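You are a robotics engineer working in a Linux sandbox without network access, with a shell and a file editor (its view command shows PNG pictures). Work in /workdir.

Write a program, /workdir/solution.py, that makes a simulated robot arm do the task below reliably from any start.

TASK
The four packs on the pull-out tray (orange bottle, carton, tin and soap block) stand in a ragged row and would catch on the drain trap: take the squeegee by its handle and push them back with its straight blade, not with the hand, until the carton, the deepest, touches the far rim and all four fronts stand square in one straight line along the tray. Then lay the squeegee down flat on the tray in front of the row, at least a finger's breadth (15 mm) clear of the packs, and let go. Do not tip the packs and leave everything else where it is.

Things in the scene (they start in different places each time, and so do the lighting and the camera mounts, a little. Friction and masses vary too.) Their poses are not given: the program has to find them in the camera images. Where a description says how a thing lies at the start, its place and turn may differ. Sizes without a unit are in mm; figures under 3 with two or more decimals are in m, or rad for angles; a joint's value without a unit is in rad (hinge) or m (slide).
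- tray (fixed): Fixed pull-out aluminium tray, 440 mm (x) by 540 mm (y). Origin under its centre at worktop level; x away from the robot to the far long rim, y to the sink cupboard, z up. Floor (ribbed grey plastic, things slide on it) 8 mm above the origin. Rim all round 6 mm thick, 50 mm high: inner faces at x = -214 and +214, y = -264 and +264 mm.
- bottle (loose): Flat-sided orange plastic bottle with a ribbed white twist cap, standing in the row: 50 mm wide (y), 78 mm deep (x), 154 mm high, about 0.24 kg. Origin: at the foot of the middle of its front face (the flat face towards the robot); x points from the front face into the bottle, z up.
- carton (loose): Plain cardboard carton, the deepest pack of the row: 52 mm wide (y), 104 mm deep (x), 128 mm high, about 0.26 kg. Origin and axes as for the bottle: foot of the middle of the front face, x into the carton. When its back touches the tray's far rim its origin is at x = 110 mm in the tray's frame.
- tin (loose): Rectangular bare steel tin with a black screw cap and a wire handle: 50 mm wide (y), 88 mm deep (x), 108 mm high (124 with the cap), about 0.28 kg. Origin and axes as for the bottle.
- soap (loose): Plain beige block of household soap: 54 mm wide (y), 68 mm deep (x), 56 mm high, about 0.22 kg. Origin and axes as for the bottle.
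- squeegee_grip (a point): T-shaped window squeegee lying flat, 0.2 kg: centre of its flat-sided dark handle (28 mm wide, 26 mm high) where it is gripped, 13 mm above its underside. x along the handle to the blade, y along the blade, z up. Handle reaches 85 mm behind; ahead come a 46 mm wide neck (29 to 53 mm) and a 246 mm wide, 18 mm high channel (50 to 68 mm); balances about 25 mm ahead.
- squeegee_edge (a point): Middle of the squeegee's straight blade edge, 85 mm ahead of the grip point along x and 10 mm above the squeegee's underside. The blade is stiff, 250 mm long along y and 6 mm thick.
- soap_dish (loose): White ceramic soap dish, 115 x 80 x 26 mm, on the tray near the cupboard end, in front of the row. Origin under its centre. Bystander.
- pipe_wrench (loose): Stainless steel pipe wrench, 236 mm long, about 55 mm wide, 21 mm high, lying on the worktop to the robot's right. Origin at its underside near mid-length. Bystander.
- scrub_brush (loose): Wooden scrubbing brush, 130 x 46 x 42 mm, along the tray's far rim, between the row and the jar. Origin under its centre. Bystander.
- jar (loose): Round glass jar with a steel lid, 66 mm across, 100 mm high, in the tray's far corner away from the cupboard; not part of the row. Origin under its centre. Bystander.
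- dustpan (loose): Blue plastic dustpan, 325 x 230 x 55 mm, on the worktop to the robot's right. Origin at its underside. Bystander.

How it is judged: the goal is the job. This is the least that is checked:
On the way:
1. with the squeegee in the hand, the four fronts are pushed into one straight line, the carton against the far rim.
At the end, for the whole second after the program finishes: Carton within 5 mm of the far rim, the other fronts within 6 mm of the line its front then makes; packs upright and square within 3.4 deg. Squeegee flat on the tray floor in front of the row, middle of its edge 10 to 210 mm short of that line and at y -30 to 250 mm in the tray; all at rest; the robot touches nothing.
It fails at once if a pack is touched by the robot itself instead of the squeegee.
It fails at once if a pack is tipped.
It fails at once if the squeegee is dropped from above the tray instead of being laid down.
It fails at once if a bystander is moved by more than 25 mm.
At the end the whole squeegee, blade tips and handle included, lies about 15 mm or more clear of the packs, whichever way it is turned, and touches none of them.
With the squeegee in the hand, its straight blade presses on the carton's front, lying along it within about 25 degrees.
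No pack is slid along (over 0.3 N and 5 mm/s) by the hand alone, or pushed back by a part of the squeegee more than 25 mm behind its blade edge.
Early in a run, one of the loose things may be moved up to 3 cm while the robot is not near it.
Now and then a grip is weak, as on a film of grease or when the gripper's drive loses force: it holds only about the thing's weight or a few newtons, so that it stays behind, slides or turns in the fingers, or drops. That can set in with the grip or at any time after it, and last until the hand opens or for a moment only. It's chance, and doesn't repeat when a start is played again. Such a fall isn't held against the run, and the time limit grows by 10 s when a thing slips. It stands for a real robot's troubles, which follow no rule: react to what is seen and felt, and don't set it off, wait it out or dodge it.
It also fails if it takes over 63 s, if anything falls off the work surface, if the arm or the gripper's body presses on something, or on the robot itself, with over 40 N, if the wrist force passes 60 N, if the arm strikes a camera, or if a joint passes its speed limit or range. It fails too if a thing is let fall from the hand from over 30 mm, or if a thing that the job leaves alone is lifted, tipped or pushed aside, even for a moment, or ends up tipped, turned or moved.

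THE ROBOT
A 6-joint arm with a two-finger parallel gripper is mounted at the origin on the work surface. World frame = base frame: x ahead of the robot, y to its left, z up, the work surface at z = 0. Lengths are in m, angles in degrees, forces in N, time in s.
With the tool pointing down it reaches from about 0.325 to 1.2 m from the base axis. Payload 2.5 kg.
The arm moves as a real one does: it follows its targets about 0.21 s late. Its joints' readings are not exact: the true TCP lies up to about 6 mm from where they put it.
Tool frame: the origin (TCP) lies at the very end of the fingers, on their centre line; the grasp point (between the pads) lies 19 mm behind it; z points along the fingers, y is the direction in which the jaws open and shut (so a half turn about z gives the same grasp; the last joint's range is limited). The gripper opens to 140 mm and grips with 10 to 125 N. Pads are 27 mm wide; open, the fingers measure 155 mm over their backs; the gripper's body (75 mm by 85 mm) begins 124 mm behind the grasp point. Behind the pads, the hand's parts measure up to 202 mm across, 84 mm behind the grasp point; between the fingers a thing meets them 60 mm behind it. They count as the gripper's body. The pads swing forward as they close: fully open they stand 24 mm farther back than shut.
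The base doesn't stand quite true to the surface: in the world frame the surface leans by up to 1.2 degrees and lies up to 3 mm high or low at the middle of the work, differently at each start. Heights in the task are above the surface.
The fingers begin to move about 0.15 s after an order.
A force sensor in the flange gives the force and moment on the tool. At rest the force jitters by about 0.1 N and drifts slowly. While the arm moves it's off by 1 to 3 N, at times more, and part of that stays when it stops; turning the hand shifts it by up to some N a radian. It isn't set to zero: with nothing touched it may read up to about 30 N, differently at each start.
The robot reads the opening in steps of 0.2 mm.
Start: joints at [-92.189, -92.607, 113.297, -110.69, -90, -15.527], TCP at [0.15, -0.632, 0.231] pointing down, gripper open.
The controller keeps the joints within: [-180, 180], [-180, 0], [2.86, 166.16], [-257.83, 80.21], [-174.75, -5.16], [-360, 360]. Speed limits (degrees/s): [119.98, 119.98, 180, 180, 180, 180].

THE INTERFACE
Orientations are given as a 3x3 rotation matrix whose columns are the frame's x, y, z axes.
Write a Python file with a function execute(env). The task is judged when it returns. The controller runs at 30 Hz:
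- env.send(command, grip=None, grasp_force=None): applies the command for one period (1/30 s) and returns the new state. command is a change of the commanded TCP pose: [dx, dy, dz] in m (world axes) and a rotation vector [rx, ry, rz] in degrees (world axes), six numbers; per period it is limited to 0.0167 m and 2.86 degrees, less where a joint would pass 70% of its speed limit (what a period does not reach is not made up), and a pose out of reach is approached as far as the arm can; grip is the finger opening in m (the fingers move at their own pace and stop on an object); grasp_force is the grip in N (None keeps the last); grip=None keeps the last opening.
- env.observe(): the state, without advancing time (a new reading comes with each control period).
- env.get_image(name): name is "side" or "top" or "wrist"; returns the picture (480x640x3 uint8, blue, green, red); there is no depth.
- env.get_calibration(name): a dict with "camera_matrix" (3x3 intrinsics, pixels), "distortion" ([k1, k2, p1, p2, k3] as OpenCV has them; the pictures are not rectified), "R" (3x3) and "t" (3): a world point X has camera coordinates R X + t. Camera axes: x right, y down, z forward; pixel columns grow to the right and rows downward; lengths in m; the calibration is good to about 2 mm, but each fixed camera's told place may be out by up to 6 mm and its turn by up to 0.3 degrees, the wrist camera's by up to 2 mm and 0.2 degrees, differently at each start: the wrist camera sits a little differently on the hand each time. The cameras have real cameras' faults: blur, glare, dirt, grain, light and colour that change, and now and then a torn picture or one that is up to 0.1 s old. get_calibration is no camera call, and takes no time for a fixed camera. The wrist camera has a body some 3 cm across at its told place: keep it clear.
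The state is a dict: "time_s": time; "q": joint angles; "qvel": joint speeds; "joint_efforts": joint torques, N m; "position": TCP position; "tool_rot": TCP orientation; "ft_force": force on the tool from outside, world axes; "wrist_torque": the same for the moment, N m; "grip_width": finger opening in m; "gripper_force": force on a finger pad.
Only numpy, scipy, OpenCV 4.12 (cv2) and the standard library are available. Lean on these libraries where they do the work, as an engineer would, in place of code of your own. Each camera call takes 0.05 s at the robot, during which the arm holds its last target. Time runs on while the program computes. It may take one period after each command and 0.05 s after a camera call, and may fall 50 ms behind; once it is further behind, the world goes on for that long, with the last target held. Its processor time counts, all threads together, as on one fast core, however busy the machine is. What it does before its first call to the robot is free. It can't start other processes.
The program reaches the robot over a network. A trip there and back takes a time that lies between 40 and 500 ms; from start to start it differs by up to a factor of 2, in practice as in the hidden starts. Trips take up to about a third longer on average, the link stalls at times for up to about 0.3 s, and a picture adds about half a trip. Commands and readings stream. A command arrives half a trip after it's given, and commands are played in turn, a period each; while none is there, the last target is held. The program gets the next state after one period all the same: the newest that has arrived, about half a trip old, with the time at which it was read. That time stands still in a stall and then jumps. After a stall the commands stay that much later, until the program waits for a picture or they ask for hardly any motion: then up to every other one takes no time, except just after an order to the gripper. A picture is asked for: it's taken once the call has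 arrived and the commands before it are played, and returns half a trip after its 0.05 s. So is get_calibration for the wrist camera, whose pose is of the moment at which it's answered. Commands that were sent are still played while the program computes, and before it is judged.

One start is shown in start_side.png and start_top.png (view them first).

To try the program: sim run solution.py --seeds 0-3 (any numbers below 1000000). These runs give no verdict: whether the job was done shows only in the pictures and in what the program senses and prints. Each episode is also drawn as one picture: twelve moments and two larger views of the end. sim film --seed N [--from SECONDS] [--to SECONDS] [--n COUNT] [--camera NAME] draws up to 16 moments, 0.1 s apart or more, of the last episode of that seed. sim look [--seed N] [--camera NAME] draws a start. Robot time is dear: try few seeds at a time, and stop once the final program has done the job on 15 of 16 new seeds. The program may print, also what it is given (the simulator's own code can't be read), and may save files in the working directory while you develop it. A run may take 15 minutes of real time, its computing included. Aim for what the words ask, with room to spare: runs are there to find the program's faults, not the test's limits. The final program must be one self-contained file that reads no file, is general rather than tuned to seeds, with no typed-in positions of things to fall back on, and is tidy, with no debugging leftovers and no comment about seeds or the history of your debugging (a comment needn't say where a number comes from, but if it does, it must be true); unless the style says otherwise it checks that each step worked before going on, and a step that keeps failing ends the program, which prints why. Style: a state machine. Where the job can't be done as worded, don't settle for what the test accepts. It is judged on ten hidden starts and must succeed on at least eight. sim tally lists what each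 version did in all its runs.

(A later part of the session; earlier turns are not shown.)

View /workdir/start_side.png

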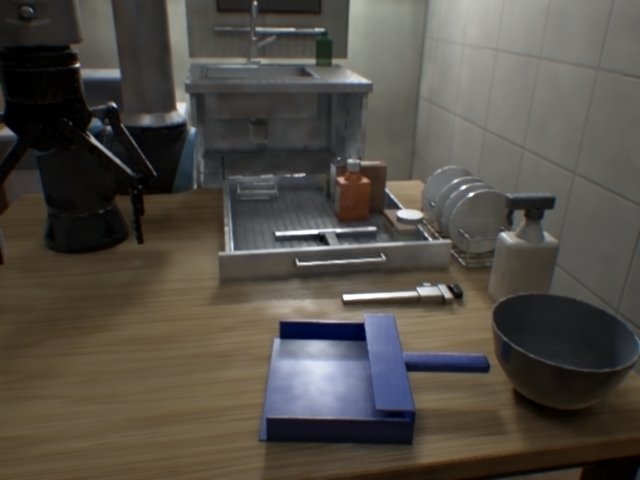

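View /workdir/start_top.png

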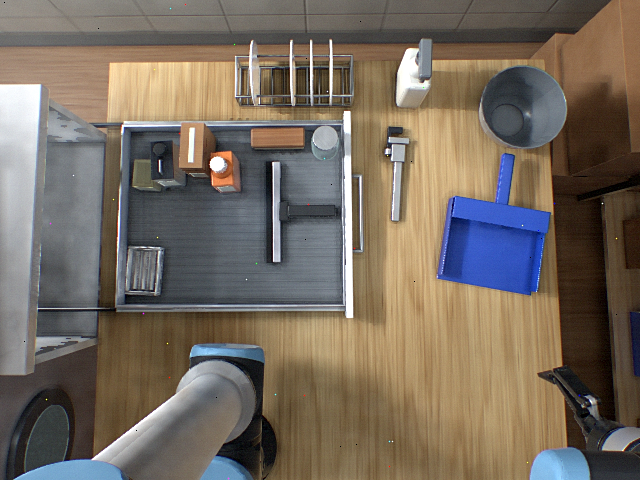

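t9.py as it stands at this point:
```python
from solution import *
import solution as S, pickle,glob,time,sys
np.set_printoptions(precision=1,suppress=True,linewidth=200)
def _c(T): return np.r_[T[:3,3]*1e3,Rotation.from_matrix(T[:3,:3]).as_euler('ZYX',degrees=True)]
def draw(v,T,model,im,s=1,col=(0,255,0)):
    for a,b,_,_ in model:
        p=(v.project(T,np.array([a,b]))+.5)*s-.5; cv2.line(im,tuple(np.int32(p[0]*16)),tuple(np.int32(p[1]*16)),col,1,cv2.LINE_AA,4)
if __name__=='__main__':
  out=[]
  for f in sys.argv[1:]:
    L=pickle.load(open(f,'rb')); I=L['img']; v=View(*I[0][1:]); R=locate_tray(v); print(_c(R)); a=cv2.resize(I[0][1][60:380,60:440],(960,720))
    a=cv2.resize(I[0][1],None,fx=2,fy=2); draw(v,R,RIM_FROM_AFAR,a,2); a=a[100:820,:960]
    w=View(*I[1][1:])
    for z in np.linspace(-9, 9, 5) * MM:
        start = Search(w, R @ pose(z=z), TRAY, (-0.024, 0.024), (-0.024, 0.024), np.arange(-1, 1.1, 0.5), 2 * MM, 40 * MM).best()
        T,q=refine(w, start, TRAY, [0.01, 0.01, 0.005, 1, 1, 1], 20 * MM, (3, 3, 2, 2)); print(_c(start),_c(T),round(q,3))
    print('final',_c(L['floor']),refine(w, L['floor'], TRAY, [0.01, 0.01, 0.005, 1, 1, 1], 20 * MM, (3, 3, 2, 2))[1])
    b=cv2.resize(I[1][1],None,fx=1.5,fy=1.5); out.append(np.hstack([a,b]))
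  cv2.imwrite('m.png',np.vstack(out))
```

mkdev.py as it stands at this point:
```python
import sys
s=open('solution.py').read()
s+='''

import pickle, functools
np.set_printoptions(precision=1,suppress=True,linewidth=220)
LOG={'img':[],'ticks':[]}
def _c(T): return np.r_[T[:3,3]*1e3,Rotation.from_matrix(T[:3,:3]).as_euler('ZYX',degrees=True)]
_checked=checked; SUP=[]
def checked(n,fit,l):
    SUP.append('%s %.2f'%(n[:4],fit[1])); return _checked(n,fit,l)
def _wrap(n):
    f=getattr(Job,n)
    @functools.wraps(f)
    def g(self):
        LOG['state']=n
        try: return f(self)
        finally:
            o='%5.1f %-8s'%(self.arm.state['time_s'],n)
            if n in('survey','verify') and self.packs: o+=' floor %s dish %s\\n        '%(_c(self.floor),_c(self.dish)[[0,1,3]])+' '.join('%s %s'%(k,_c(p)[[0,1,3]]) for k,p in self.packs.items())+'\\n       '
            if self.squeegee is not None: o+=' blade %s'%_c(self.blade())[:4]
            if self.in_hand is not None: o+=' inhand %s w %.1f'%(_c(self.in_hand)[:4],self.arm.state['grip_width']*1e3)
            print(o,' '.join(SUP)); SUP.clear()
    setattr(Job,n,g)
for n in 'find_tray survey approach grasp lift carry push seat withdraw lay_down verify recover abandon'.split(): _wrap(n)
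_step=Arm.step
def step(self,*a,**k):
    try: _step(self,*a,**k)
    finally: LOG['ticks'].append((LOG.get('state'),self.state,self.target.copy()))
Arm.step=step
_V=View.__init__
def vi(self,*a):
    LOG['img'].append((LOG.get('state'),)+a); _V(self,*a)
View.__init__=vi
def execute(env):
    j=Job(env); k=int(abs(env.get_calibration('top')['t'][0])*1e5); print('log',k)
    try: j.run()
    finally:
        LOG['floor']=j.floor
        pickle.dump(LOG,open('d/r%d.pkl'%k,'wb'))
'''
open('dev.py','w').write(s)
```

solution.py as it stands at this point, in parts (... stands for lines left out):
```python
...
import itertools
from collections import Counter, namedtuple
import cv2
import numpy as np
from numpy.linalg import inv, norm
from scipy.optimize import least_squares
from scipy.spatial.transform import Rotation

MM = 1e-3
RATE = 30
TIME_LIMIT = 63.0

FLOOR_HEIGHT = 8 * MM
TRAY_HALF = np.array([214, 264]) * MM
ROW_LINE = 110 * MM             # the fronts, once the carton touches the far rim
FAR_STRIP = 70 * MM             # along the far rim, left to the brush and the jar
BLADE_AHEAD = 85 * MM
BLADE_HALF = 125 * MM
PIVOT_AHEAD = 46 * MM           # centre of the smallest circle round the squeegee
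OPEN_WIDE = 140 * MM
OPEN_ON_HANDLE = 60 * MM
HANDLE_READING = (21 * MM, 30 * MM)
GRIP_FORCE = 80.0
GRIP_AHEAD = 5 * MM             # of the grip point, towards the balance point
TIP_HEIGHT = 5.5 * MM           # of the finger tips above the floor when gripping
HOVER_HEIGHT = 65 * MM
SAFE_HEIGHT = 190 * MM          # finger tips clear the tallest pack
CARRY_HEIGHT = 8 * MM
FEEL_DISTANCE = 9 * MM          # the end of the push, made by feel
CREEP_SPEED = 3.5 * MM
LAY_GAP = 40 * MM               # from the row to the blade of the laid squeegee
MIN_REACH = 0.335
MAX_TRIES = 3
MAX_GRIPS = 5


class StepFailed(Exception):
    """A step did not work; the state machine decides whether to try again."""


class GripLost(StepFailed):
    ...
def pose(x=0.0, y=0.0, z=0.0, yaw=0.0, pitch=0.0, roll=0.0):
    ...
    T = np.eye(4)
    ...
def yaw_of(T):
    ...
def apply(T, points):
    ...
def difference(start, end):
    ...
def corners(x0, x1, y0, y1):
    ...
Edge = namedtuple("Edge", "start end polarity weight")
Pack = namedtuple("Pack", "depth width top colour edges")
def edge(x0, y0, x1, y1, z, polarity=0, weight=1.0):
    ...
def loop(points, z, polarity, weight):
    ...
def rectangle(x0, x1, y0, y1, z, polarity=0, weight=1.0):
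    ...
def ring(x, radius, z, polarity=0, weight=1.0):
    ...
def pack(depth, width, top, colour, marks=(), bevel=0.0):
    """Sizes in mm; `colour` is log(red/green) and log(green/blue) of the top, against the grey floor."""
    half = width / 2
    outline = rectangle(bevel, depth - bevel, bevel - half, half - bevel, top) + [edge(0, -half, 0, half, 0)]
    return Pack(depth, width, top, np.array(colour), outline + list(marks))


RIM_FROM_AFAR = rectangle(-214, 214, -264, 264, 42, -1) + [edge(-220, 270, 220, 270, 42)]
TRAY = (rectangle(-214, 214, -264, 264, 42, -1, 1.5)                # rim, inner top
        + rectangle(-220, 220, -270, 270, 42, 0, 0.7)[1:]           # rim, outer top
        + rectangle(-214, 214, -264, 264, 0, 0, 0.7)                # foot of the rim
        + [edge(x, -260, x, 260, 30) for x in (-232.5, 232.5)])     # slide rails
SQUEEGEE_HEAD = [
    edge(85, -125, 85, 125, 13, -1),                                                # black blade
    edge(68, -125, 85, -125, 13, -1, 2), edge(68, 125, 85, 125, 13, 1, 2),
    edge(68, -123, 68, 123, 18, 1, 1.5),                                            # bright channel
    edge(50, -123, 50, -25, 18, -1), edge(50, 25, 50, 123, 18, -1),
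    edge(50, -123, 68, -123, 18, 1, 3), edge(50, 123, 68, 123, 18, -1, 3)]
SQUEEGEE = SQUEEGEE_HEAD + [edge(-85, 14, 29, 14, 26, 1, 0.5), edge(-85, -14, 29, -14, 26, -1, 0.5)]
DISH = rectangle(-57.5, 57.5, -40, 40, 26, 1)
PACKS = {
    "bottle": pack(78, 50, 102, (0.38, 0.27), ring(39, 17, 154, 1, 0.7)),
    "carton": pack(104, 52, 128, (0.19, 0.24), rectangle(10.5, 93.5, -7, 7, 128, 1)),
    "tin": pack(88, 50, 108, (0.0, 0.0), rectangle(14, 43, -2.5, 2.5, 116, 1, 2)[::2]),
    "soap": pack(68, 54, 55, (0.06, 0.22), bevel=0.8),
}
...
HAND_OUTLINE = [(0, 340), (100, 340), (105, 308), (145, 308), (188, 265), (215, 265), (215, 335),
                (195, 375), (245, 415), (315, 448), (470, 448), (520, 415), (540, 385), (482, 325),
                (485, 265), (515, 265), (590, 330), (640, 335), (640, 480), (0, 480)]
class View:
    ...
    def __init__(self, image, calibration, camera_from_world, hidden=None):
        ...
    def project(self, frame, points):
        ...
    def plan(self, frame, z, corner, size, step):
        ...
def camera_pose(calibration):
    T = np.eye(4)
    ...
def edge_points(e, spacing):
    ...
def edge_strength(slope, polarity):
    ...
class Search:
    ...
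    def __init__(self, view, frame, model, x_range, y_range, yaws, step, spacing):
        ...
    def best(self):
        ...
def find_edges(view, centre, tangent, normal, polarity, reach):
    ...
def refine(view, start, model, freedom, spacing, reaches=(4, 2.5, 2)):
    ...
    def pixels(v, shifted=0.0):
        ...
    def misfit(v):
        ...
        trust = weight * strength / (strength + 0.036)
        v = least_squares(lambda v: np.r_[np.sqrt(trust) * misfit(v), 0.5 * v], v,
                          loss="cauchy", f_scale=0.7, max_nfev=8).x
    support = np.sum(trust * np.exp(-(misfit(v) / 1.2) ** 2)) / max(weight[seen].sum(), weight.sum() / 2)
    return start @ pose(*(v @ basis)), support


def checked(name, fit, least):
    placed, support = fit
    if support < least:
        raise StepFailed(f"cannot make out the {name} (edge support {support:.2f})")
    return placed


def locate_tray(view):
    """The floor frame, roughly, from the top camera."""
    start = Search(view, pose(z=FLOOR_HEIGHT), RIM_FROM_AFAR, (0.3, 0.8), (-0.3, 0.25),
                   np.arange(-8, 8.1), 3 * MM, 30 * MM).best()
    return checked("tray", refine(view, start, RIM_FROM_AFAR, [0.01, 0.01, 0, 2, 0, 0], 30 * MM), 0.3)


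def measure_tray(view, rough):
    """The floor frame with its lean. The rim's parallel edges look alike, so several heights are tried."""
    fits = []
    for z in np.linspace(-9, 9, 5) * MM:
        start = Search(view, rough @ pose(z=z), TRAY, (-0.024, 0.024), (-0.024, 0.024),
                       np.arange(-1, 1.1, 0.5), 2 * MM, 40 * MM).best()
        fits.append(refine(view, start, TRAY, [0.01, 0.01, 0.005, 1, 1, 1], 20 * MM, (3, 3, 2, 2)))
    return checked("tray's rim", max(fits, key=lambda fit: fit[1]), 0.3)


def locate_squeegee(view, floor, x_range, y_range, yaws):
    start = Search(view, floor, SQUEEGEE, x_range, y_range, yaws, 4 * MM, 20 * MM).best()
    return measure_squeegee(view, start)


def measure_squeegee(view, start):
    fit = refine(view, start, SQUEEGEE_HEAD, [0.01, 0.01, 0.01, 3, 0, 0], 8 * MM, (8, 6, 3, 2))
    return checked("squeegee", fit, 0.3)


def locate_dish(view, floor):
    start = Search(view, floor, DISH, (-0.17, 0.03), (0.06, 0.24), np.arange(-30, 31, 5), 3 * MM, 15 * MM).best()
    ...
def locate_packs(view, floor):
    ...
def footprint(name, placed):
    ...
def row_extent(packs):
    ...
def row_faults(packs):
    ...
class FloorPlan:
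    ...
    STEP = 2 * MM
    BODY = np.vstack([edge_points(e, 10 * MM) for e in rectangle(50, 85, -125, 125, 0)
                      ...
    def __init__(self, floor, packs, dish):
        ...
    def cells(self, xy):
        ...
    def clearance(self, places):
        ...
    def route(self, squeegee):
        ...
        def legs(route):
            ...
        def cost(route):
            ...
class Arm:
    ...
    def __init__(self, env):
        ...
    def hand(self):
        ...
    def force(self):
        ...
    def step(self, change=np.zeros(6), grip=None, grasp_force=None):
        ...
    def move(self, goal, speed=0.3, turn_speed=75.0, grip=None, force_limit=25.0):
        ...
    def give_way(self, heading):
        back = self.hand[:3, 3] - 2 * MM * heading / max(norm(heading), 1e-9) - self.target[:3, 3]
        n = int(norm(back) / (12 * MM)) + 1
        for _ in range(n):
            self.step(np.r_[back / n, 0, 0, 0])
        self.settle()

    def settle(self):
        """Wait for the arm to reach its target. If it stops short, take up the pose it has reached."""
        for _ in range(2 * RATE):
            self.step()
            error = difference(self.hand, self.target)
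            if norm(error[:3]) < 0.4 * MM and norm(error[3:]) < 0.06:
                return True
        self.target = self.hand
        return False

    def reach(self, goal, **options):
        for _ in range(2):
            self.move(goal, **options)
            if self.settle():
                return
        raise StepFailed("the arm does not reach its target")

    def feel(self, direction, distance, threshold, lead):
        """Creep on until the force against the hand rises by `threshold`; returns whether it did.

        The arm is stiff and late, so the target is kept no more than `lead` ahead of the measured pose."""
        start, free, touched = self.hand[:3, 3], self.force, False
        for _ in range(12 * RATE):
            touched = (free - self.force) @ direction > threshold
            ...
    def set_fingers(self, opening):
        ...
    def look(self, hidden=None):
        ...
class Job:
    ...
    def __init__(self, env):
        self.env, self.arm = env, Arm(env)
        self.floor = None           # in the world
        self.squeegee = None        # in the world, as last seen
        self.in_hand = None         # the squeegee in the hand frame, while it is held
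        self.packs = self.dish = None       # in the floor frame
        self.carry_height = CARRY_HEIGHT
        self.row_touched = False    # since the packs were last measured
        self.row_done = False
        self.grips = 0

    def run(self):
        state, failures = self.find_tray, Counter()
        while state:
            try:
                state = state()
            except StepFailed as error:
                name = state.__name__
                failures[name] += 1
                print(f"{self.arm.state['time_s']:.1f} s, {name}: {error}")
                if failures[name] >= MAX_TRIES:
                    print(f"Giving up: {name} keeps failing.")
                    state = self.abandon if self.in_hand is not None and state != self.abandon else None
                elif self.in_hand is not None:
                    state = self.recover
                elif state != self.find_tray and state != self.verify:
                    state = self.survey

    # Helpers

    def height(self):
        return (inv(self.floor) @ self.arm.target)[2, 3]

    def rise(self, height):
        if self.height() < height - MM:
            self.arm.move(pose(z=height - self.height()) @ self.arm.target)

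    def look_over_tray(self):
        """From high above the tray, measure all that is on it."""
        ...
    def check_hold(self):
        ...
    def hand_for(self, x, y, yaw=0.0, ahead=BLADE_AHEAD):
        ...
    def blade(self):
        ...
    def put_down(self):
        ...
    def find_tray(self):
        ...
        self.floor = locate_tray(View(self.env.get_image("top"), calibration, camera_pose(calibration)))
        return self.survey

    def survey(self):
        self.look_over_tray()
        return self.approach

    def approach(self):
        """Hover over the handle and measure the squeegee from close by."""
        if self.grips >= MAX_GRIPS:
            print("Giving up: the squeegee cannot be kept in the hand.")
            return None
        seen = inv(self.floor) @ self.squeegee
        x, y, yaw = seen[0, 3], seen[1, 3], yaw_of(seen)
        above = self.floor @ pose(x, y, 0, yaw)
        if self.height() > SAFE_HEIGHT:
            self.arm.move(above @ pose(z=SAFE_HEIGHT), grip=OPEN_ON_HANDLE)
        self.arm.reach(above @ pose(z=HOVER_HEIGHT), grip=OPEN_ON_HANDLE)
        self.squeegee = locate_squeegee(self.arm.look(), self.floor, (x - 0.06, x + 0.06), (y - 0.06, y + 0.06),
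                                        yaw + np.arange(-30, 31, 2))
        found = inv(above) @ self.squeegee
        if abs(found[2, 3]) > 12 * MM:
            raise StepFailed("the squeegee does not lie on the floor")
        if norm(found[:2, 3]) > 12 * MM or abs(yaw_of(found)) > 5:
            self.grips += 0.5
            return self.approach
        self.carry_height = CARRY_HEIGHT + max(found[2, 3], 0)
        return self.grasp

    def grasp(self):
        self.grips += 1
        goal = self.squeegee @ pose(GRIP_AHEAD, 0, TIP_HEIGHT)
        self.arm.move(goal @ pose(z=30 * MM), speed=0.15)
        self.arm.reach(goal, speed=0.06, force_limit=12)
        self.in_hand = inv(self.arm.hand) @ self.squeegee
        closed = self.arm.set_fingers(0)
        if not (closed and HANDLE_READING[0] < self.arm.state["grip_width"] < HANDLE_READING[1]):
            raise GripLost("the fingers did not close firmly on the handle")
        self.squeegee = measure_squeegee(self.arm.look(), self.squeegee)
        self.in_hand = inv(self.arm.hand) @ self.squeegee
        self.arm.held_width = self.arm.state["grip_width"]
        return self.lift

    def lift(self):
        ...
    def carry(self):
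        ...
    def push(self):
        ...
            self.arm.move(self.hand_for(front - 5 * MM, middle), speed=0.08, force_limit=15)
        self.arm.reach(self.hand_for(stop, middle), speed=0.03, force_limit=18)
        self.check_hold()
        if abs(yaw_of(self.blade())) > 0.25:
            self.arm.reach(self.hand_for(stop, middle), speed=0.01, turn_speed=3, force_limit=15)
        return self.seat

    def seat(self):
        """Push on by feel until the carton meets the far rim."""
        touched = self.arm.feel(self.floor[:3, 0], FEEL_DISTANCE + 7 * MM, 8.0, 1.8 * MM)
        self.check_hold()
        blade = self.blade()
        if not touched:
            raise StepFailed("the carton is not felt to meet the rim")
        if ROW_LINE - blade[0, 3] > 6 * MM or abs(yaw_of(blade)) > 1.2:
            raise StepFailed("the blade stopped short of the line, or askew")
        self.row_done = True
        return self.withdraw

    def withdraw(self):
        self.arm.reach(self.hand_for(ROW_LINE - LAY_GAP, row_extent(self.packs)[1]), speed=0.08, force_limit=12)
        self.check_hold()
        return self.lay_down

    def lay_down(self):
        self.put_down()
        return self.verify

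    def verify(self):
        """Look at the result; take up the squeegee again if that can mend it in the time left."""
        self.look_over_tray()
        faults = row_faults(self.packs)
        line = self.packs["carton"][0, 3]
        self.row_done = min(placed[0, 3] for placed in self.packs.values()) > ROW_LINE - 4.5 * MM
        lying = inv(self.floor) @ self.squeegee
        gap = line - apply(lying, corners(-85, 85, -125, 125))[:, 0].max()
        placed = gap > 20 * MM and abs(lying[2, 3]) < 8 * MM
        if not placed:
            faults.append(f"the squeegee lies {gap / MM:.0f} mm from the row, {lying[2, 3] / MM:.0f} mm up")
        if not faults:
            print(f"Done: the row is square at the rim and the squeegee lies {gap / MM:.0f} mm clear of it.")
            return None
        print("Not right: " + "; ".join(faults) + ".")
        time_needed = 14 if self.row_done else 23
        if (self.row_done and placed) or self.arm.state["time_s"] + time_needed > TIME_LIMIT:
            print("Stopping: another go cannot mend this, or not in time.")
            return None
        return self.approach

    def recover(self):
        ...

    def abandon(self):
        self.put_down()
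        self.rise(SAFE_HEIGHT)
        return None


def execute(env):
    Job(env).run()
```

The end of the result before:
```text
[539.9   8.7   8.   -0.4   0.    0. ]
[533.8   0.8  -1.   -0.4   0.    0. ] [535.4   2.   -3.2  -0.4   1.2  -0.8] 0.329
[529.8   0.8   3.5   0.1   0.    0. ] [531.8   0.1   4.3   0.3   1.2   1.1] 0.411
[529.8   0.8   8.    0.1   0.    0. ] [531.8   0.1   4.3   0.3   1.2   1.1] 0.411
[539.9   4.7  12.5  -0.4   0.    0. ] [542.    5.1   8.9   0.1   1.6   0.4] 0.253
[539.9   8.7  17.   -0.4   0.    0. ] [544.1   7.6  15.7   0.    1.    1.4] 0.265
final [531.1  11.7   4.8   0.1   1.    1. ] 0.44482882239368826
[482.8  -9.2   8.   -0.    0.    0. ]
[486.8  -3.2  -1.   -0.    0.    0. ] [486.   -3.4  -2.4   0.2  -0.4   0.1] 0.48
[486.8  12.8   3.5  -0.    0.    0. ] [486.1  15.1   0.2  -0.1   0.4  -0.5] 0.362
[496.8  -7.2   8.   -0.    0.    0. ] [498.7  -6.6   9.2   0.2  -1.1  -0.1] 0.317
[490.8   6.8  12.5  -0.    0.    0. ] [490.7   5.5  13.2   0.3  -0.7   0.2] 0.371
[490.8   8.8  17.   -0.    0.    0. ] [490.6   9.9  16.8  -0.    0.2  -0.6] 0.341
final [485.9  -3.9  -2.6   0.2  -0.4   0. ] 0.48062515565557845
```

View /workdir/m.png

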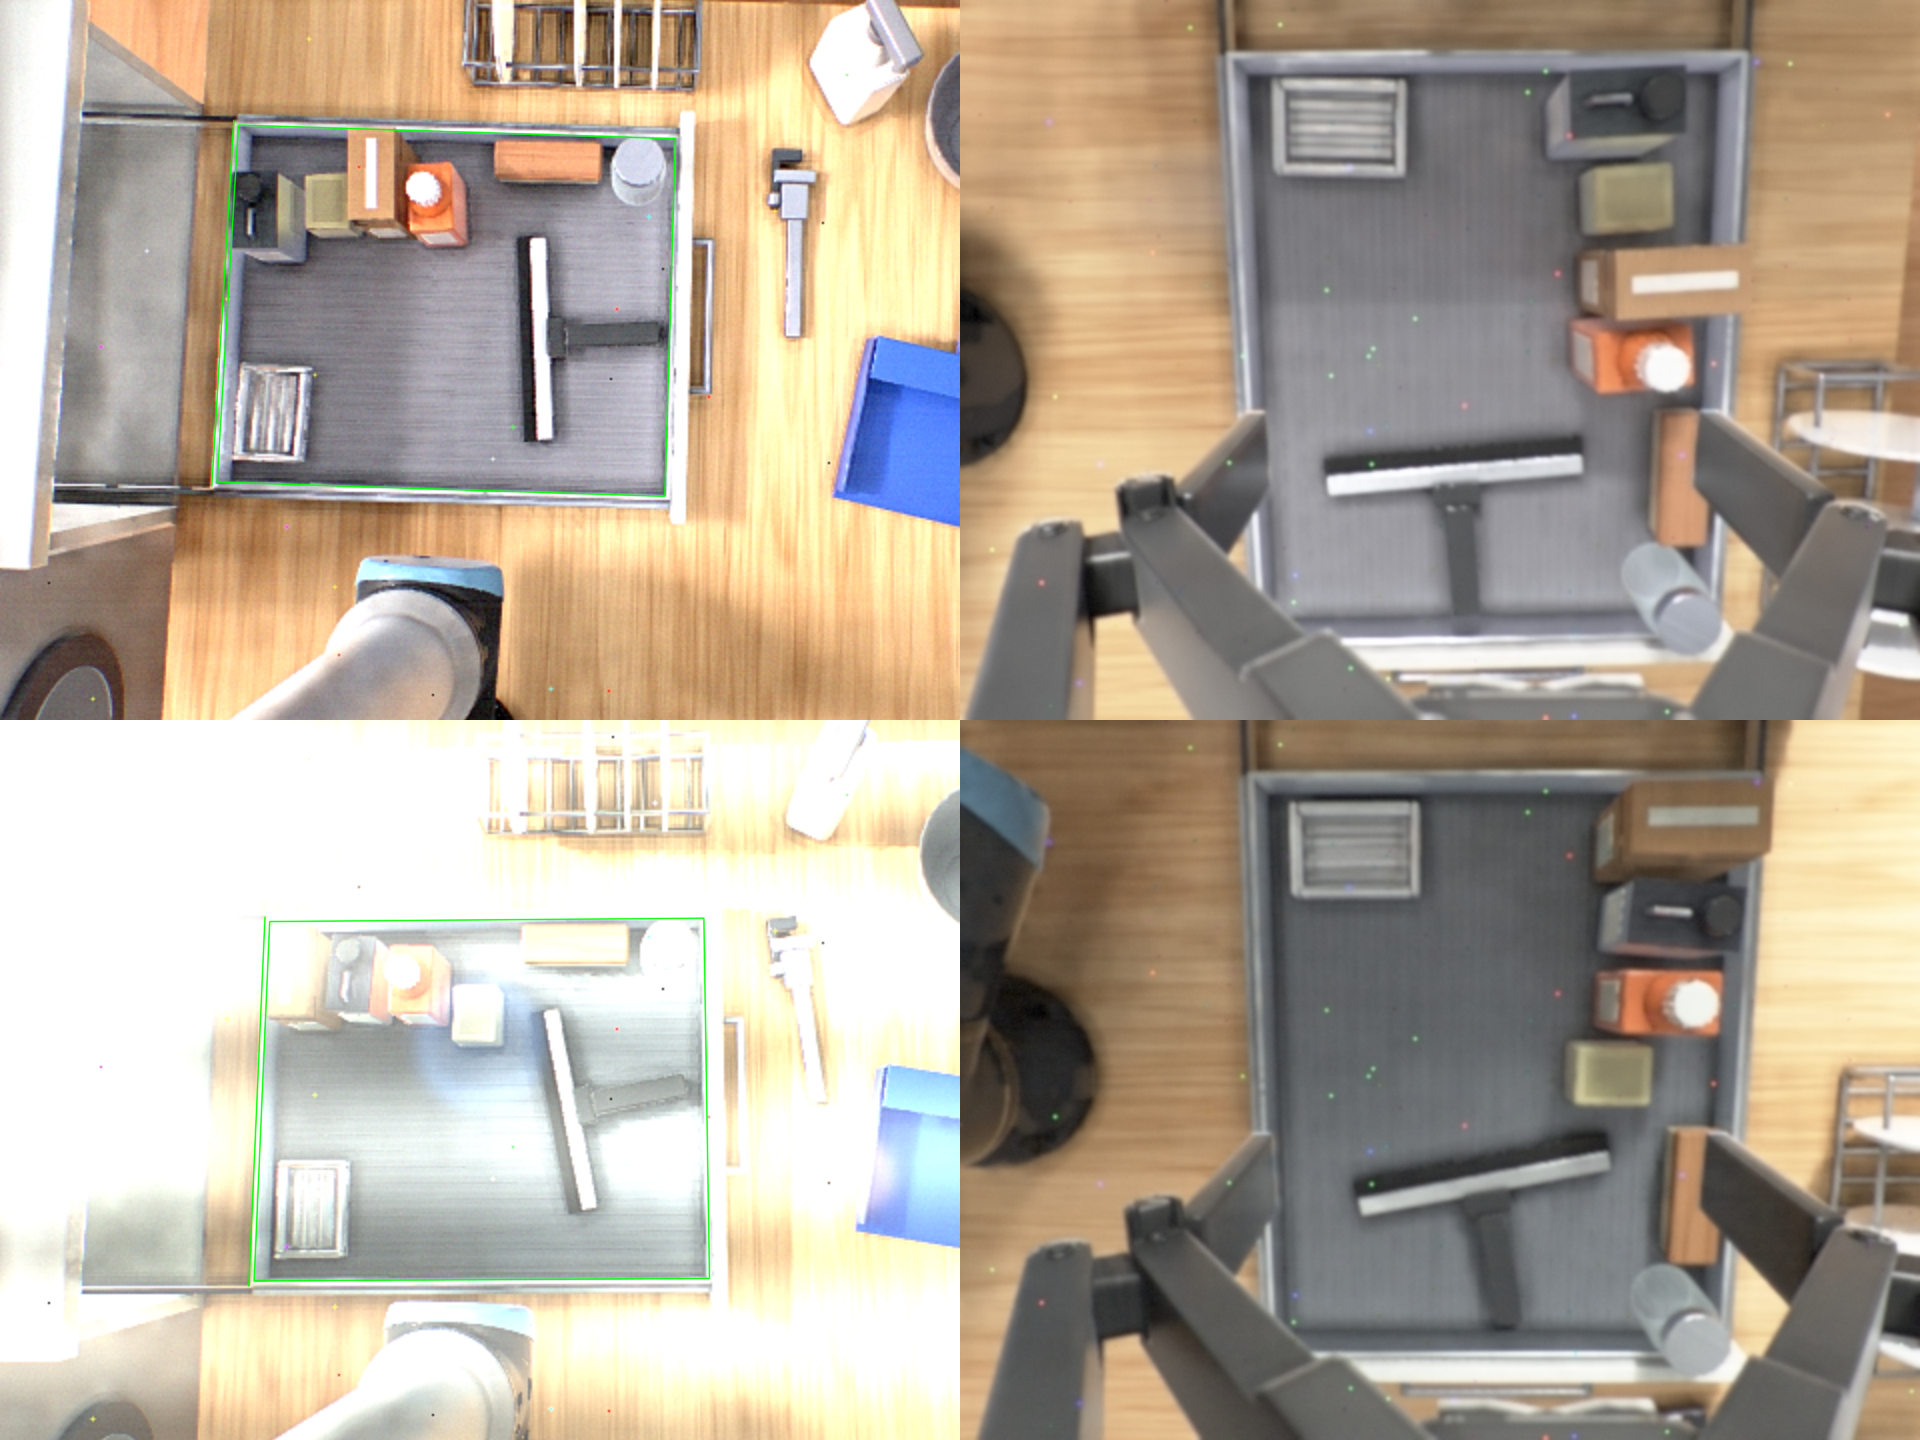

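```bash
cd /workdir; cat > t10.py <<'E'
from t9 import *
def surveys():
    for f in sorted(glob.glob('d/q*.pkl')):
        D=pickle.load(open(f,'rb')); V=lambda k,h=None:View(*D[k][:2],camera_pose(D[k][1]),h)
        yield f,locate_tray(V('top')),V('s',HAND_OUTLINE),V('top'),V('h')
    for f in sorted(glob.glob('d/r*.pkl')):
        I=pickle.load(open(f,'rb'))['img']; t=View(*I[0][1:]); R=locate_tray(t)
        for i in I:
            if i[0] in('survey','verify'): yield f,R,View(*i[1:]),t,None
if __name__=='__main__':
  ys=np.arange(-300,-268,1.); zs=np.arange(45,95,2.); A=np.zeros((2,len(zs),len(ys)))
  for f,R,w,t,h in surveys():
    F=measure_tray(w,R)
    for k,v in enumerate((w,h)):
      if v is None: continue
      for i,z in enumerate(zs):
        p,seen=v.plan(F,z*MM,(-.05,ys[0]*MM),(100,len(ys)),MM)
        g=np.gradient(p,axis=0); A[k,i]+=(norm(g,axis=2)*seen).mean(1)
  for k in (0,1): print([(z,ys[a.argmax()],round(a.max(),2)) for z,a in zip(zs.tolist(),A[k])][::3])
  print(ys);np.set_printoptions(precision=2);print(A[0,8]);print(A[1,8])
E
python3 t10.py | sed 's/np.float64//g'
```

```text
[(45.0, (-272.0), (0.31)), (51.0, (-292.0), (0.25)), (57.0, (-288.0), (0.25)), (63.0, (-284.0), (0.26)), (69.0, (-280.0), (0.26)), (75.0, (-277.0), (0.26)), (81.0, (-273.0), (0.26)), (87.0, (-269.0), (0.26)), (93.0, (-269.0), (0.17))]
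[(45.0, (-284.0), (0.47)), (51.0, (-279.0), (0.48)), (57.0, (-274.0), (0.49)), (63.0, (-269.0), (0.49)), (69.0, (-269.0), (0.16)), (75.0, (-273.0), (0.09)), (81.0, (-271.0), (0.04)), (87.0, (-270.0), (0.03)), (93.0, (-269.0), (0.01))]
[-300. -299. -298. -297. -296. -295. -294. -293. -292. -291. -290. -289. -288. -287. -286. -285. -284. -283. -282. -281. -280. -279. -278. -277. -276. -275. -274. -273. -272. -271. -270. -269.]
[0.   0.   0.   0.   0.   0.   0.   0.   0.08 0.1  0.08 0.07 0.14 0.21 0.26 0.25 0.2  0.14 0.09 0.06 0.03 0.02 0.01 0.03 0.08 0.16 0.17 0.14 0.09 0.06 0.05 0.04]
[0.   0.01 0.01 0.01 0.01 0.02 0.03 0.02 0.02 0.02 0.03 0.04 0.04 0.03 0.08 0.09 0.07 0.07 0.06 0.07 0.1  0.11 0.14 0.16 0.13 0.15 0.28 0.38 0.43 0.49 0.49 0.47]
```

```bash
cd /workdir; python3 - <<'E'
s=open('solution.py').read()
a=s.index("TRAY = (rect");b=s.index("SQUEEGEE_HEAD = [")
s=s[:a]+'''TRAY = (rectangle(-214, 214, -264, 264, 42, -1, 1.5)                # rim, inner top
        + rectangle(-220, 220, -270, 270, 42, 0, 0.7)[1::2]         # rim, outer top
        + [edge(-220, 270, 220, 270, 42, 0, 1.5)]
        + rectangle(-214, 214, -264, 264, 0, -1, 0.7)[1:3]          # foot of the rim
        + rectangle(-214, 214, -264, 264, 0, 0, 0.7)[::3]
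        + [edge(x, -260, x, 260, 30) for x in (-232.5, 232.5)]      # slide rails
        + [edge(-220, -286, 220, -286, 61, 1)])                     # white front panel
'''+s[b:]
a=s.index("def measure_tray");b=s.index("def locate_squeegee")
s=s[:a]+'''def measure_tray(view, rough):
    """The floor frame with its lean.

    The rim's parallel edges look alike, so the fit is started at several heights, and then again
    from the neighbouring edges of the best one."""
    def fit(start):
        return refine(view, start, TRAY, [0.01, 0.01, 0.005, 1, 1, 1], 20 * MM, (3, 3, 2, 2))

    def search(frame):
        return Search(view, frame, TRAY, (-0.03, 0.03), (-0.03, 0.03), np.arange(-1, 1.1, 0.5), 2 * MM, 40 * MM).best()

    best = max((fit(search(rough @ pose(z=z * MM))) for z in (-10, -5, 0, 5, 10)), key=support_of)
    neighbours = [best[0] @ pose(x * MM, y * MM) for x, y in ((0, -12), (0, -6), (0, 6), (0, 12), (-6, 0), (6, 0))]
    return checked("tray's rim", max([best, fit(search(best[0])), *map(fit, neighbours)], key=support_of), 0.3)


'''+s[b:]
s=s.replace('''def checked(name''','''def support_of(fit):
    return fit[1]


def checked(name''')
s=s.replace("[0.01, 0.01, 0, 2, 0, 0], 30 * MM), 0.3)","[0.01, 0.01, 0, 2, 0, 0], 30 * MM), 0.15)")
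a=s.index("    def settle");b=s.index("    def reach")
s=s[:a]+'''    def settle(self):
        """Wait for the arm to rest at its target, which it misses a little under load.

        If it stops well short, take up the pose it has reached and return False."""
        recent = []
        for _ in range(2 * RATE):
            self.step()
            now, error = self.state["time_s"], difference(self.hand, self.target)
            miss = max(norm(error[:3]) / MM, norm(error[3:]) / 0.15)
            still = any(0.1 < now - then < 0.25 and abs(miss - before) < 0.06 for then, before in recent)
            if miss < 0.4 or (still and miss < 1.2):
                return True
            if still and len(recent) > RATE:
                break
            recent.append((now, miss))
        self.target = self.hand
        return False

'''+s[b:]
open('solution.py','w').write(s)
E
cat > t11.py <<'E'
from t10 import *
_r=S.refine; A=[]
def r(*a,**k):
    o=_r(*a,**k); A.append(o); return o
S.refine=r
rng=np.random.default_rng(0)
for f,R,w,t,h in surveys():
    o=[]
    for k in range(3):
        A.clear(); t0=time.time(); F=measure_tray(w,R@pose(*rng.uniform(-1,1,4)*[.01,.01,.003,.5]*(k>0))); dt=time.time()-t0
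        q=max(a[1] for a in A); q2=max([a[1] for a in A if norm(a[0][:3,3]-F[:3,3])>.003]+[0]); o.append((_c(F),q,q2))
    print(f,o[0][0],'spread',np.ptp([a[0] for a in o],axis=0),'%.2f %.2f'%(q,max(a[2] for a in o)),round(dt,2))
E
python3 t11.py
```

```text
Traceback (most recent call last):
  File "/workdir/t11.py", line 11, in <module>
    q=max(a[1] for a in A); q2=max([a[1] for a in A if norm(a[0][:3,3]-F[:3,3])>.003]+[0]); o.append((_c(F),q,q2))
                                                                                                      ^^
NameError: name '_c' is not defined. Did you mean: '_r'?
```

```bash
cd /workdir; sed -i '1a from t9 import _c' t11.py; python3 t11.py
```

```text
d/q18681.pkl [497.9 -84.1   1.4   0.1   0.3   0.2] spread [0. 0. 0. 0. 0. 0.] 0.56 0.47 1.9
d/q20025.pkl [503.3 -83.5   6.5   0.2  -0.6   1.4] spread [0. 0. 0. 0. 0. 0.] 0.54 0.45 1.89
d/q21799.pkl [444.7  35.5   8.5   0.2   0.9   0.5] spread [0. 0. 0. 0. 0. 0.] 0.50 0.39 1.09
d/q22875.pkl [476.   12.9   3.4   0.1   0.6   0.2] spread [0.1 0.  0.2 0.  0.1 0. ] 0.47 0.40 1.73
d/r18364.pkl [486.2  -3.5  -2.5   0.2  -0.4   0.1] spread [0. 0. 0. 0. 0. 0.] 0.50 0.37 1.19
d/r18364.pkl [485.9  -3.9  -2.5   0.1  -0.4   0.1] spread [0. 0. 0. 0. 0. 0.] 0.46 0.38 1.65
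d/r22490.pkl [531.4  11.5   4.7   0.2   1.1   1. ] spread [0. 0. 0. 0. 0. 0.] 0.46 0.38 1.71
d/r22490.pkl [531.2  11.5   4.8   0.1   1.1   1. ] spread [0. 0. 0. 0. 0. 0.] 0.47 0.42 1.3
```

```bash
cd /workdir; python3 - <<'E'
s=open('solution.py').read()
def rep(a,b):
    global s
    assert s.count(a)==1,a
    s=s.replace(a,b)
def between(a,b,t):
    global s
    i=s.index(a);j=s.index(b,i); s=s[:i]+t+s[j:]
rep("TIME_LIMIT = 63.0\n","TIME_LIMIT = 63.0\nSLIP_EXTRA_TIME = 10.0\n")
rep("MAX_GRIPS = 5","MAX_SLIPS = 5")
rep("        self.row_done = False\n        self.grips = 0\n","        self.row_done = False\n        self.deadline = TIME_LIMIT\n")
between("    def run(self):","    # Helpers",'''    def run(self):
        state, failures = self.find_tray, Counter()
        while state:
            try:
                state = state()
            except StepFailed as error:
                print(f"{self.arm.state['time_s']:.1f} s, {state.__name__}: {error}")
                what, limit = state.__name__, MAX_TRIES
                if isinstance(error, GripLost):
                    what, limit, self.deadline = "the grip", MAX_SLIPS, TIME_LIMIT + SLIP_EXTRA_TIME
                failures[what] += 1
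                holding = self.in_hand is not None
                if state == self.abandon:
                    state = None
                elif failures[what] >= limit:
                    print(f"Giving up: {what} keeps failing.")
                    state = self.abandon if holding else None
                elif holding:
                    state = self.recover
                elif state not in (self.find_tray, self.verify):
                    state = self.survey

''')
rep("    def height(self):",'''    def time_left(self):
        return self.deadline - self.arm.state["time_s"]

    def height(self):''')
between("    def approach(self):","    def grasp(self):",'''    def approach(self):
        """Hover over the handle and measure the squeegee from close by; follow it if it has moved."""
        for _ in range(MAX_TRIES):
            seen = inv(self.floor) @ self.squeegee
            x, y, yaw = seen[0, 3], seen[1, 3], yaw_of(seen)
            above = self.floor @ pose(x, y, 0, yaw)
            if self.height() > SAFE_HEIGHT:
                self.arm.move(above @ pose(z=SAFE_HEIGHT), grip=OPEN_ON_HANDLE)
            self.arm.reach(above @ pose(z=HOVER_HEIGHT), grip=OPEN_ON_HANDLE)
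            self.squeegee = locate_squeegee(self.arm.look(), self.floor, (x - 0.06, x + 0.06),
                                            (y - 0.06, y + 0.06), yaw + np.arange(-30, 31, 2))
            found = inv(above) @ self.squeegee
            if norm(found[:2, 3]) < 12 * MM and abs(found[2, 3]) < 10 * MM and abs(yaw_of(found)) < 5:
                self.carry_height = CARRY_HEIGHT + max(found[2, 3], 0)
                return self.grasp
        raise StepFailed("the squeegee is not found flat on the floor below the hand")

''')
rep("        self.grips += 1\n","")
between("    def seat(self):","    def withdraw(self):",'''    def seat(self):
        """Push on by feel until the carton meets the far rim: two touches must stop at the same place."""
        forward, stops = self.floor[:3, 0], []
        while len(stops) < 2 or stops[-1] - stops[-2] > 1.5 * MM:
            distance = ROW_LINE + 7 * MM - self.blade()[0, 3]
            touched = self.arm.feel(forward, distance, 7.0, 1.8 * MM)
            self.check_hold()
            if not touched:
                raise StepFailed("the carton is not felt to meet the rim")
            stops.append(self.arm.hand[:3, 3] @ forward)
        blade = self.blade()
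        if ROW_LINE - blade[0, 3] > 8 * MM or abs(yaw_of(blade)) > 1.2:
            raise StepFailed("the blade stopped short of the line, or askew")
        self.row_done = True
        return self.withdraw

''')
rep('''in the time left."""
''','''in the time left."""
        if self.time_left() < 8:
            self.rise(HOVER_HEIGHT)
            self.arm.settle()
            print("The squeegee is laid down, but no time is left to look at the result.")
            return None
''')
rep("self.row_done = min(placed","self.row_done &= min(placed")
rep('''        time_needed = 14 if self.row_done else 23
        if (self.row_done and placed) or self.arm.state["time_s"] + time_needed > TIME_LIMIT:''','''        if (self.row_done and placed) or self.time_left() < (16 if self.row_done else 23):''')
rep("def execute(env):\n","def execute(env):\n    cv2.setNumThreads(1)\n")
open('solution.py','w').write(s)
s=open('mkdev.py').read()
s=s.replace("    j=Job(env);","    cv2.setNumThreads(1); j=Job(env);")
open('mkdev.py','w').write(s)
E
python3 mkdev.py; sim run dev.py --seeds 13-18
```

```text
seed 13: ran (35.43 s, 1.68 s of it while the program computed)
  peaks (forces smoothed over 0.04 s; joint_speed as a share of its limit): {'wrist_N': 13.03, 'joint_speed': 0.47}
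  printed:
    log 19002
      0.0 find_tray tray 0.74
      3.8 survey   floor [567.  -59.4   4.    0.1   0.1   0.7] dish [-120.1  208.5    0.3]
            carton [80.3  6.5 -0.2] bottle [ 89.5 208.6   5.4] soap [ 88.2 141.1   4. ] tin [65.3 78.7 -5.3]
            blade [-13.3 -71.4   1.6  94.4] tray 0.56 cart 0.44 bott 0.54 soap 0.55 tin 0.52 soap 0.81 sque 0.71
      7.3 approach blade [-13.7 -73.4   3.   94. ] sque 0.68
      9.8 grasp    blade [-14.2 -74.1   3.3  94.1] inhand [-5.3  0.9 -5.7  0. ] w 24.1 sque 0.66
     10.8 lift     blade [-14.7 -73.6  10.6  94.1] inhand [-5.3  0.8 -5.8  0. ] w 24.1 sque 0.67
     16.7 carry    blade [ 26.7 107.5  10.5  -0. ] inhand [-5.5  1.  -6.  -0.1] w 24.1 sque 0.65 sque 0.58 sque 0.56
     20.1 push     blade [100.7 107.7  10.6   0.2] inhand [-5.3  0.8 -6.   0.1] w 24.1 sque 0.56
     25.0 seat     blade [109.2 107.2  10.5  -0.2] inhand [-5.5  0.8 -6.  -0.3] w 24.1 sque 0.61 sque 0.57 sque 0.56
     26.4 withdraw blade [ 69.9 108.   10.9   0.2] inhand [-5.5  1.  -5.9 -0.1] w 24.1 sque 0.56
     29.9 lay_down blade [ 70.  108.    2.3   0.2] 
    Done: the row is square at the rim and the squeegee lies 40 mm clear of it.
     33.3 verify   floor [567.3 -59.6   4.1   0.1   0.4   0.7] dish [-120.3  208.5    0.2]
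            carton [111.1   6.8   0.1] bottle [112.7 209.   -0.1] soap [112.1 142.6  -0.7] tin [112.5  78.3  -0.4]
            blade [ 70.9 109.8   3.9   0. ] tray 0.54 cart 0.47 bott 0.40 soap 0.60 tin 0.43 soap 0.83 sque 0.68
seed 14: ran (36.31 s, 1.55 s of it while the program computed)
  peaks (forces smoothed over 0.04 s; joint_speed as a share of its limit): {'wrist_N': 17.83, 'joint_speed': 0.47}
  printed:
    log 21636
      0.0 find_tray tray 0.68
      4.0 survey   floor [519.6   6.9   1.7   0.1  -0.8  -0.1] dish [-122.8  209.9   -3. ]
            carton [ 96.6 143.6  -3.7] bottle [60.4 12.4 -3.2] soap [ 76.4 208.7  -2.5] tin [53.5 79.7 -1.3]
            blade [-44.8 -82.5   1.6 101.8] tray 0.51 cart 0.48 bott 0.52 soap 0.39 tin 0.54 soap 0.65 sque 0.70
      7.7 approach blade [-43.7 -83.8   2.1 101.6] sque 0.62
     10.3 grasp    blade [-44.8 -84.5   2.3 101.6] inhand [-5.1  1.6 -5.7 -0. ] w 24.3 sque 0.56
     11.4 lift     blade [-45.2 -84.2   9.6 101.6] inhand [-5.1  1.6 -5.9  0. ] w 24.1 sque 0.56
     17.4 carry    blade [ 16.9 110.5   9.6   0. ] inhand [-5.2  1.5 -5.9 -0. ] w 24.1 sque 0.56 sque 0.59 sque 0.58
     21.2 push     blade [100.6 110.4  10.2   0. ] inhand [-5.1  1.3 -5.5 -0. ] w 24.1 sque 0.57
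     25.9 seat     blade [110.3 110.4  10.2   0.1] inhand [-5.2  1.2 -5.7  0. ] w 24.1 sque 0.61 sque 0.63
     27.4 withdraw blade [ 69.9 110.6   9.7  -0.1] inhand [-5.2  1.5 -5.9 -0.1] w 24.1 sque 0.57
     30.9 lay_down blade [ 70.  110.6   1.1  -0.1] 
    Done: the row is square at the rim and the squeegee lies 40 mm clear of it.
     34.3 verify   floor [519.7   6.9   1.5   0.1  -0.6  -0.1] dish [-122.9  209.9   -3.1]
            carton [111.3 143.4   0.1] bottle [112.4  13.    0.8] soap [111.  208.5  -0.9] tin [110.3  79.7  -0.7]
            blade [ 70.3 110.1   0.   -0.4] tray 0.47 cart 0.46 bott 0.53 soap 0.44 tin 0.54 soap 0.66 sque 0.66
seed 15: ran (37.86 s, 1.62 s of it while the program computed)
  peaks (forces smoothed over 0.04 s; joint_speed as a share of its limit): {'wrist_N': 36.63, 'joint_speed': 0.48}
  printed:
    log 19141
      0.0 find_tray tray 0.82
      3.8 survey   floor [507.2 -66.7   3.7   0.1  -0.2   1.2] dish [-130.7  214.4    1.1]
            carton [86.3 79.4  4.5] bottle [ 50.8 145.9   4.7] soap [83.6  9.8  4.4] tin [ 74.9 212.7  -3.1]
            blade [-10.6 -74.2   0.6  93.8] tray 0.49 cart 0.51 bott 0.42 soap 0.59 tin 0.53 soap 0.79 sque 0.72
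      7.3 approach blade [ -9.8 -74.2   2.   93.7] sque 0.64
      9.9 grasp    blade [-10.2 -74.6  -1.2  93.6] inhand [-5.1  0.9 -9.2 -0.1] w 24.1 sque 0.56
     10.9 lift     blade [-10.6 -74.1   6.   93.7] inhand [-5.1  0.7 -9.4 -0. ] w 24.1 sque 0.57
     16.9 carry    blade [ 12.5 111.1   9.1  -0. ] inhand [ -5.2   1.1 -10.5  -0.2] w 24.1 sque 0.53 sque 0.51 sque 0.52
     20.7 push     blade [100.3 110.8   9.5   0.1] inhand [ -5.4   0.3 -10.6  -0.1] w 24.1 sque 0.60
     26.1 seat     blade [112.1 111.9  11.7   0. ] inhand [-5.3  1.7 -8.6 -0.2] w 24.1 sque 0.58 sque 0.59
     27.5 withdraw blade [ 70.1 113.3  12.3  -0.1] inhand [-5.1  3.8 -6.2 -0.3] w 24.1 sque 0.55
     32.2 lay_down blade [ 70.2 113.3   0.7  -0.1] 
    Done: the row is square at the rim and the squeegee lies 42 mm clear of it.
     35.6 verify   floor [507.6 -66.9   3.8   0.1  -0.2   1.3] dish [-131.   214.4    1.1]
            carton [110.4  80.   -0.2] bottle [108.8 146.3   0.5] soap [110.9  10.1   0.5] tin [110.6 212.9  -0. ]
            blade [ 67.9 110.6   0.4  -0. ] tray 0.48 cart 0.49 bott 0.32 soap 0.60 tin 0.40 soap 0.80 sque 0.72
seed 16: ran (35.1 s, 1.43 s of it while the program computed)
  peaks (forces smoothed over 0.04 s; joint_speed as a share of its limit): {'wrist_N': 18.66, 'joint_speed': 0.47}
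  printed:
    log 17949
      0.0 find_tray tray 0.70
      4.1 survey   floor [542.3  10.3   5.    0.1   0.1  -0.1] dish [-124.3  211.9    1.4]
            carton [58.  78.3  2. ] bottle [91.6 13.   3. ] soap [ 95.4 146.9  -3. ] tin [ 68.7 209.9  -4.9]
            blade [-54.4 -80.8   0.2  87.2] tray 0.48 cart 0.61 bott 0.51 soap 0.54 tin 0.48 soap 0.76 sque 0.75
      7.5 approach blade [-54.  -80.7   2.1  87.2] sque 0.67
     10.1 grasp    blade [-55.3 -81.    2.8  87.2] inhand [-5.1  1.7 -5.3  0. ] w 24.1 sque 0.59
     11.2 lift     blade [-56.  -80.6   9.7  87.2] inhand [-5.1  1.8 -5.8  0. ] w 24.1 sque 0.59
     17.1 carry    blade [ 20.9 111.7   9.8   0.1] inhand [-5.1  2.1 -6.6 -0.2] w 24.1 sque 0.62 sque 0.61 sque 0.62
     20.6 push     blade [100.5 111.1  10.7  -0. ] inhand [-5.2  1.9 -5.6 -0.2] w 24.1 sque 0.58
     24.9 seat     blade [109.2 111.1  10.7  -0. ] inhand [-5.2  1.8 -5.7 -0.2] w 24.1 sque 0.60 sque 0.61
     26.3 withdraw blade [ 69.9 111.6   9.5   0. ] inhand [-5.2  1.9 -6.2 -0.2] w 24.1 sque 0.64
     29.8 lay_down blade [ 70.1 111.6   0.8   0. ] 
    Done: the row is square at the rim and the squeegee lies 39 mm clear of it.
     33.2 verify   floor [542.2  10.3   4.9   0.1   0.1  -0.2] dish [-124.4  212.     1.4]
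            carton [110.8  78.1  -0. ] bottle [112.5  12.6   0.1] soap [111.7 146.2  -1.1] tin [111.7 209.5  -1.8]
            blade [ 71.3 109.6  -0.3  -0.2] tray 0.50 cart 0.44 bott 0.49 soap 0.59 tin 0.43 soap 0.76 sque 0.70
seed 17: ran (44.8 s, 1.41 s of it while the program computed)
  peaks (forces smoothed over 0.04 s; joint_speed as a share of its limit): {'wrist_N': 19.74, 'joint_speed': 0.49}
  printed:
    log 18766
      0.0 find_tray tray 0.73
      3.7 survey   floor [472.6 -43.5   7.8  -0.   -0.1   1.4] dish [-128.1  209.4   -0.7]
            carton [78.4 10.7  2.3] bottle [ 73.1 207.   -3.3] soap [70.1 79.1 -2.1] tin [ 82.9 144.4  -1.1]
            blade [-46.  -88.7  -1.4 105.4] tray 0.56 cart 0.38 bott 0.50 soap 0.63 tin 0.56 soap 0.72 sque 0.69
      7.4 approach blade [-45.4 -89.3   0.8 105.3] sque 0.70
     10.0 grasp    blade [-44.5 -89.9  -0.7 105.2] inhand [-5.4 -0.3 -7.5 -0.1] w 24.3 sque 0.64
     11.0 lift     blade [-45.1 -89.3   6.8 105.2] inhand [-5.4 -0.2 -7.5 -0.1] w 24.1 sque 0.65
     15.1 carry    blade [   2.7 -116.2   -0.3    0.1] inhand [-5.4 -0.7 -8.1 -0.1] w 24.1 sque 0.66 sque 0.44 sque 0.44
    15.1 s, carry: the squeegee moved in the fingers
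     19.7 recover  blade [   4.  -110.    -1.8    0. ] 
     20.6 approach blade [   4.  -107.7    1.8    0.2] sque 0.49
     23.1 grasp    blade [   4.1 -106.6    2.4    0.2] inhand [-5.3  1.5 -5.4  0. ] w 24.1 sque 0.45
     24.2 lift     blade [   3.6 -105.9    9.5    0.3] inhand [-5.3  1.3 -5.5  0.1] w 24.1 sque 0.45
     26.5 carry    blade [ 33.4 108.7   9.3  -0.3] inhand [-4.9  1.6 -5.9 -0.3] w 24.1 sque 0.43
     29.6 push     blade [100.5 109.    9.8   0.1] inhand [-4.9  1.6 -5.6 -0.2] w 24.1 sque 0.49
     34.8 seat     blade [111.  108.8   9.7  -0.1] inhand [-4.7  1.7 -5.7 -0.4] w 24.1 sque 0.50 sque 0.51
     36.1 withdraw blade [ 69.8 109.    9.4   0.1] inhand [-4.8  1.6 -6.  -0.3] w 24.1 sque 0.46
     39.6 lay_down blade [ 69.8 109.    0.6   0.1] 
    Done: the row is square at the rim and the squeegee lies 41 mm clear of it.
     43.0 verify   floor [473.  -43.5   8.    0.   -0.    1.4] dish [-128.1  209.2   -0.3]
            carton [110.2  11.1  -0.4] bottle [111.3 206.2   0.6] soap [110.9  79.2  -1.1] tin [110.1 144.   -0.2]
            blade [ 69.  110.3   0.8   0.1] tray 0.51 cart 0.35 bott 0.44 soap 0.60 tin 0.63 soap 0.64 sque 0.61
seed 18: ran (35.59 s, 1.02 s of it while the program computed)
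  peaks (forces smoothed over 0.04 s; joint_speed as a share of its limit): {'wrist_N': 20.26, 'joint_speed': 0.47}
  printed:
    log 19774
      0.0 find_tray tray 0.54
      4.3 survey   floor [526.6  22.6   7.3   0.1  -0.8   0.8] dish [-125.1  210.6    2.4]
            carton [ 94.  140.5   4. ] bottle [80.4 12.5 -4.2] soap [ 78.6 211.    0.1] tin [62.7 79.5  1.1]
            blade [  4.8 -84.8   0.7  92.2] tray 0.44 cart 0.34 bott 0.51 soap 0.37 tin 0.52 soap 0.65 sque 0.63
      7.6 approach blade [  5.6 -85.1   1.6  92.1] sque 0.50
     10.2 grasp    blade [  5.  -85.5   2.3  92. ] inhand [-5.2  1.1 -5.2 -0.1] w 24.3 sque 0.40
     11.3 lift     blade [  4.7 -85.2   9.9  92.1] inhand [-5.2  0.9 -5.  -0. ] w 24.1 sque 0.43
     17.4 carry    blade [ 26.4 111.8   9.4   0.1] inhand [-5.3  1.2 -5.  -0.1] w 24.1 sque 0.40 sque 0.33 sque 0.48
     20.8 push     blade [100.3 111.8   9.3   0. ] inhand [-5.4  1.1 -4.8 -0.1] w 24.1 sque 0.53
     25.2 seat     blade [108.9 111.7   9.5   0. ] inhand [-5.4  1.1 -4.9 -0.1] w 24.1 sque 0.54 sque 0.53
     26.6 withdraw blade [ 69.9 111.9   9.1  -0. ] inhand [-5.4  1.2 -5.1 -0.1] w 24.1 sque 0.50
     30.3 lay_down blade [ 70.1 111.9  -0.2  -0. ] 
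    Done: the row is square at the rim and the squeegee lies 40 mm clear of it.
     33.8 verify   floor [526.7  22.8   7.1   0.1  -0.9   0.7] dish [-125.4  210.3    2.3]
            carton [110.8 140.2   0.2] bottle [112.   12.   -0.2] soap [111.  210.1   0.4] tin [110.8  79.4  -0.7]
            blade [ 70.7 111.    3.5   0. ] tray 0.41 cart 0.29 bott 0.56 soap 0.32 tin 0.48 soap 0.68 sque 0.61
seed 13 drawn, picture: /workdir/pics/film_25_13.png
seed 14 drawn, picture: /workdir/pics/film_25_14.png
seed 15 drawn, picture: /workdir/pics/film_25_15.png
seed 16 drawn, picture: /workdir/pics/film_25_16.png
seed 17 drawn, picture: /workdir/pics/film_25_17.png
seed 18 drawn, picture: /workdir/pics/film_25_18.png
6 run
```

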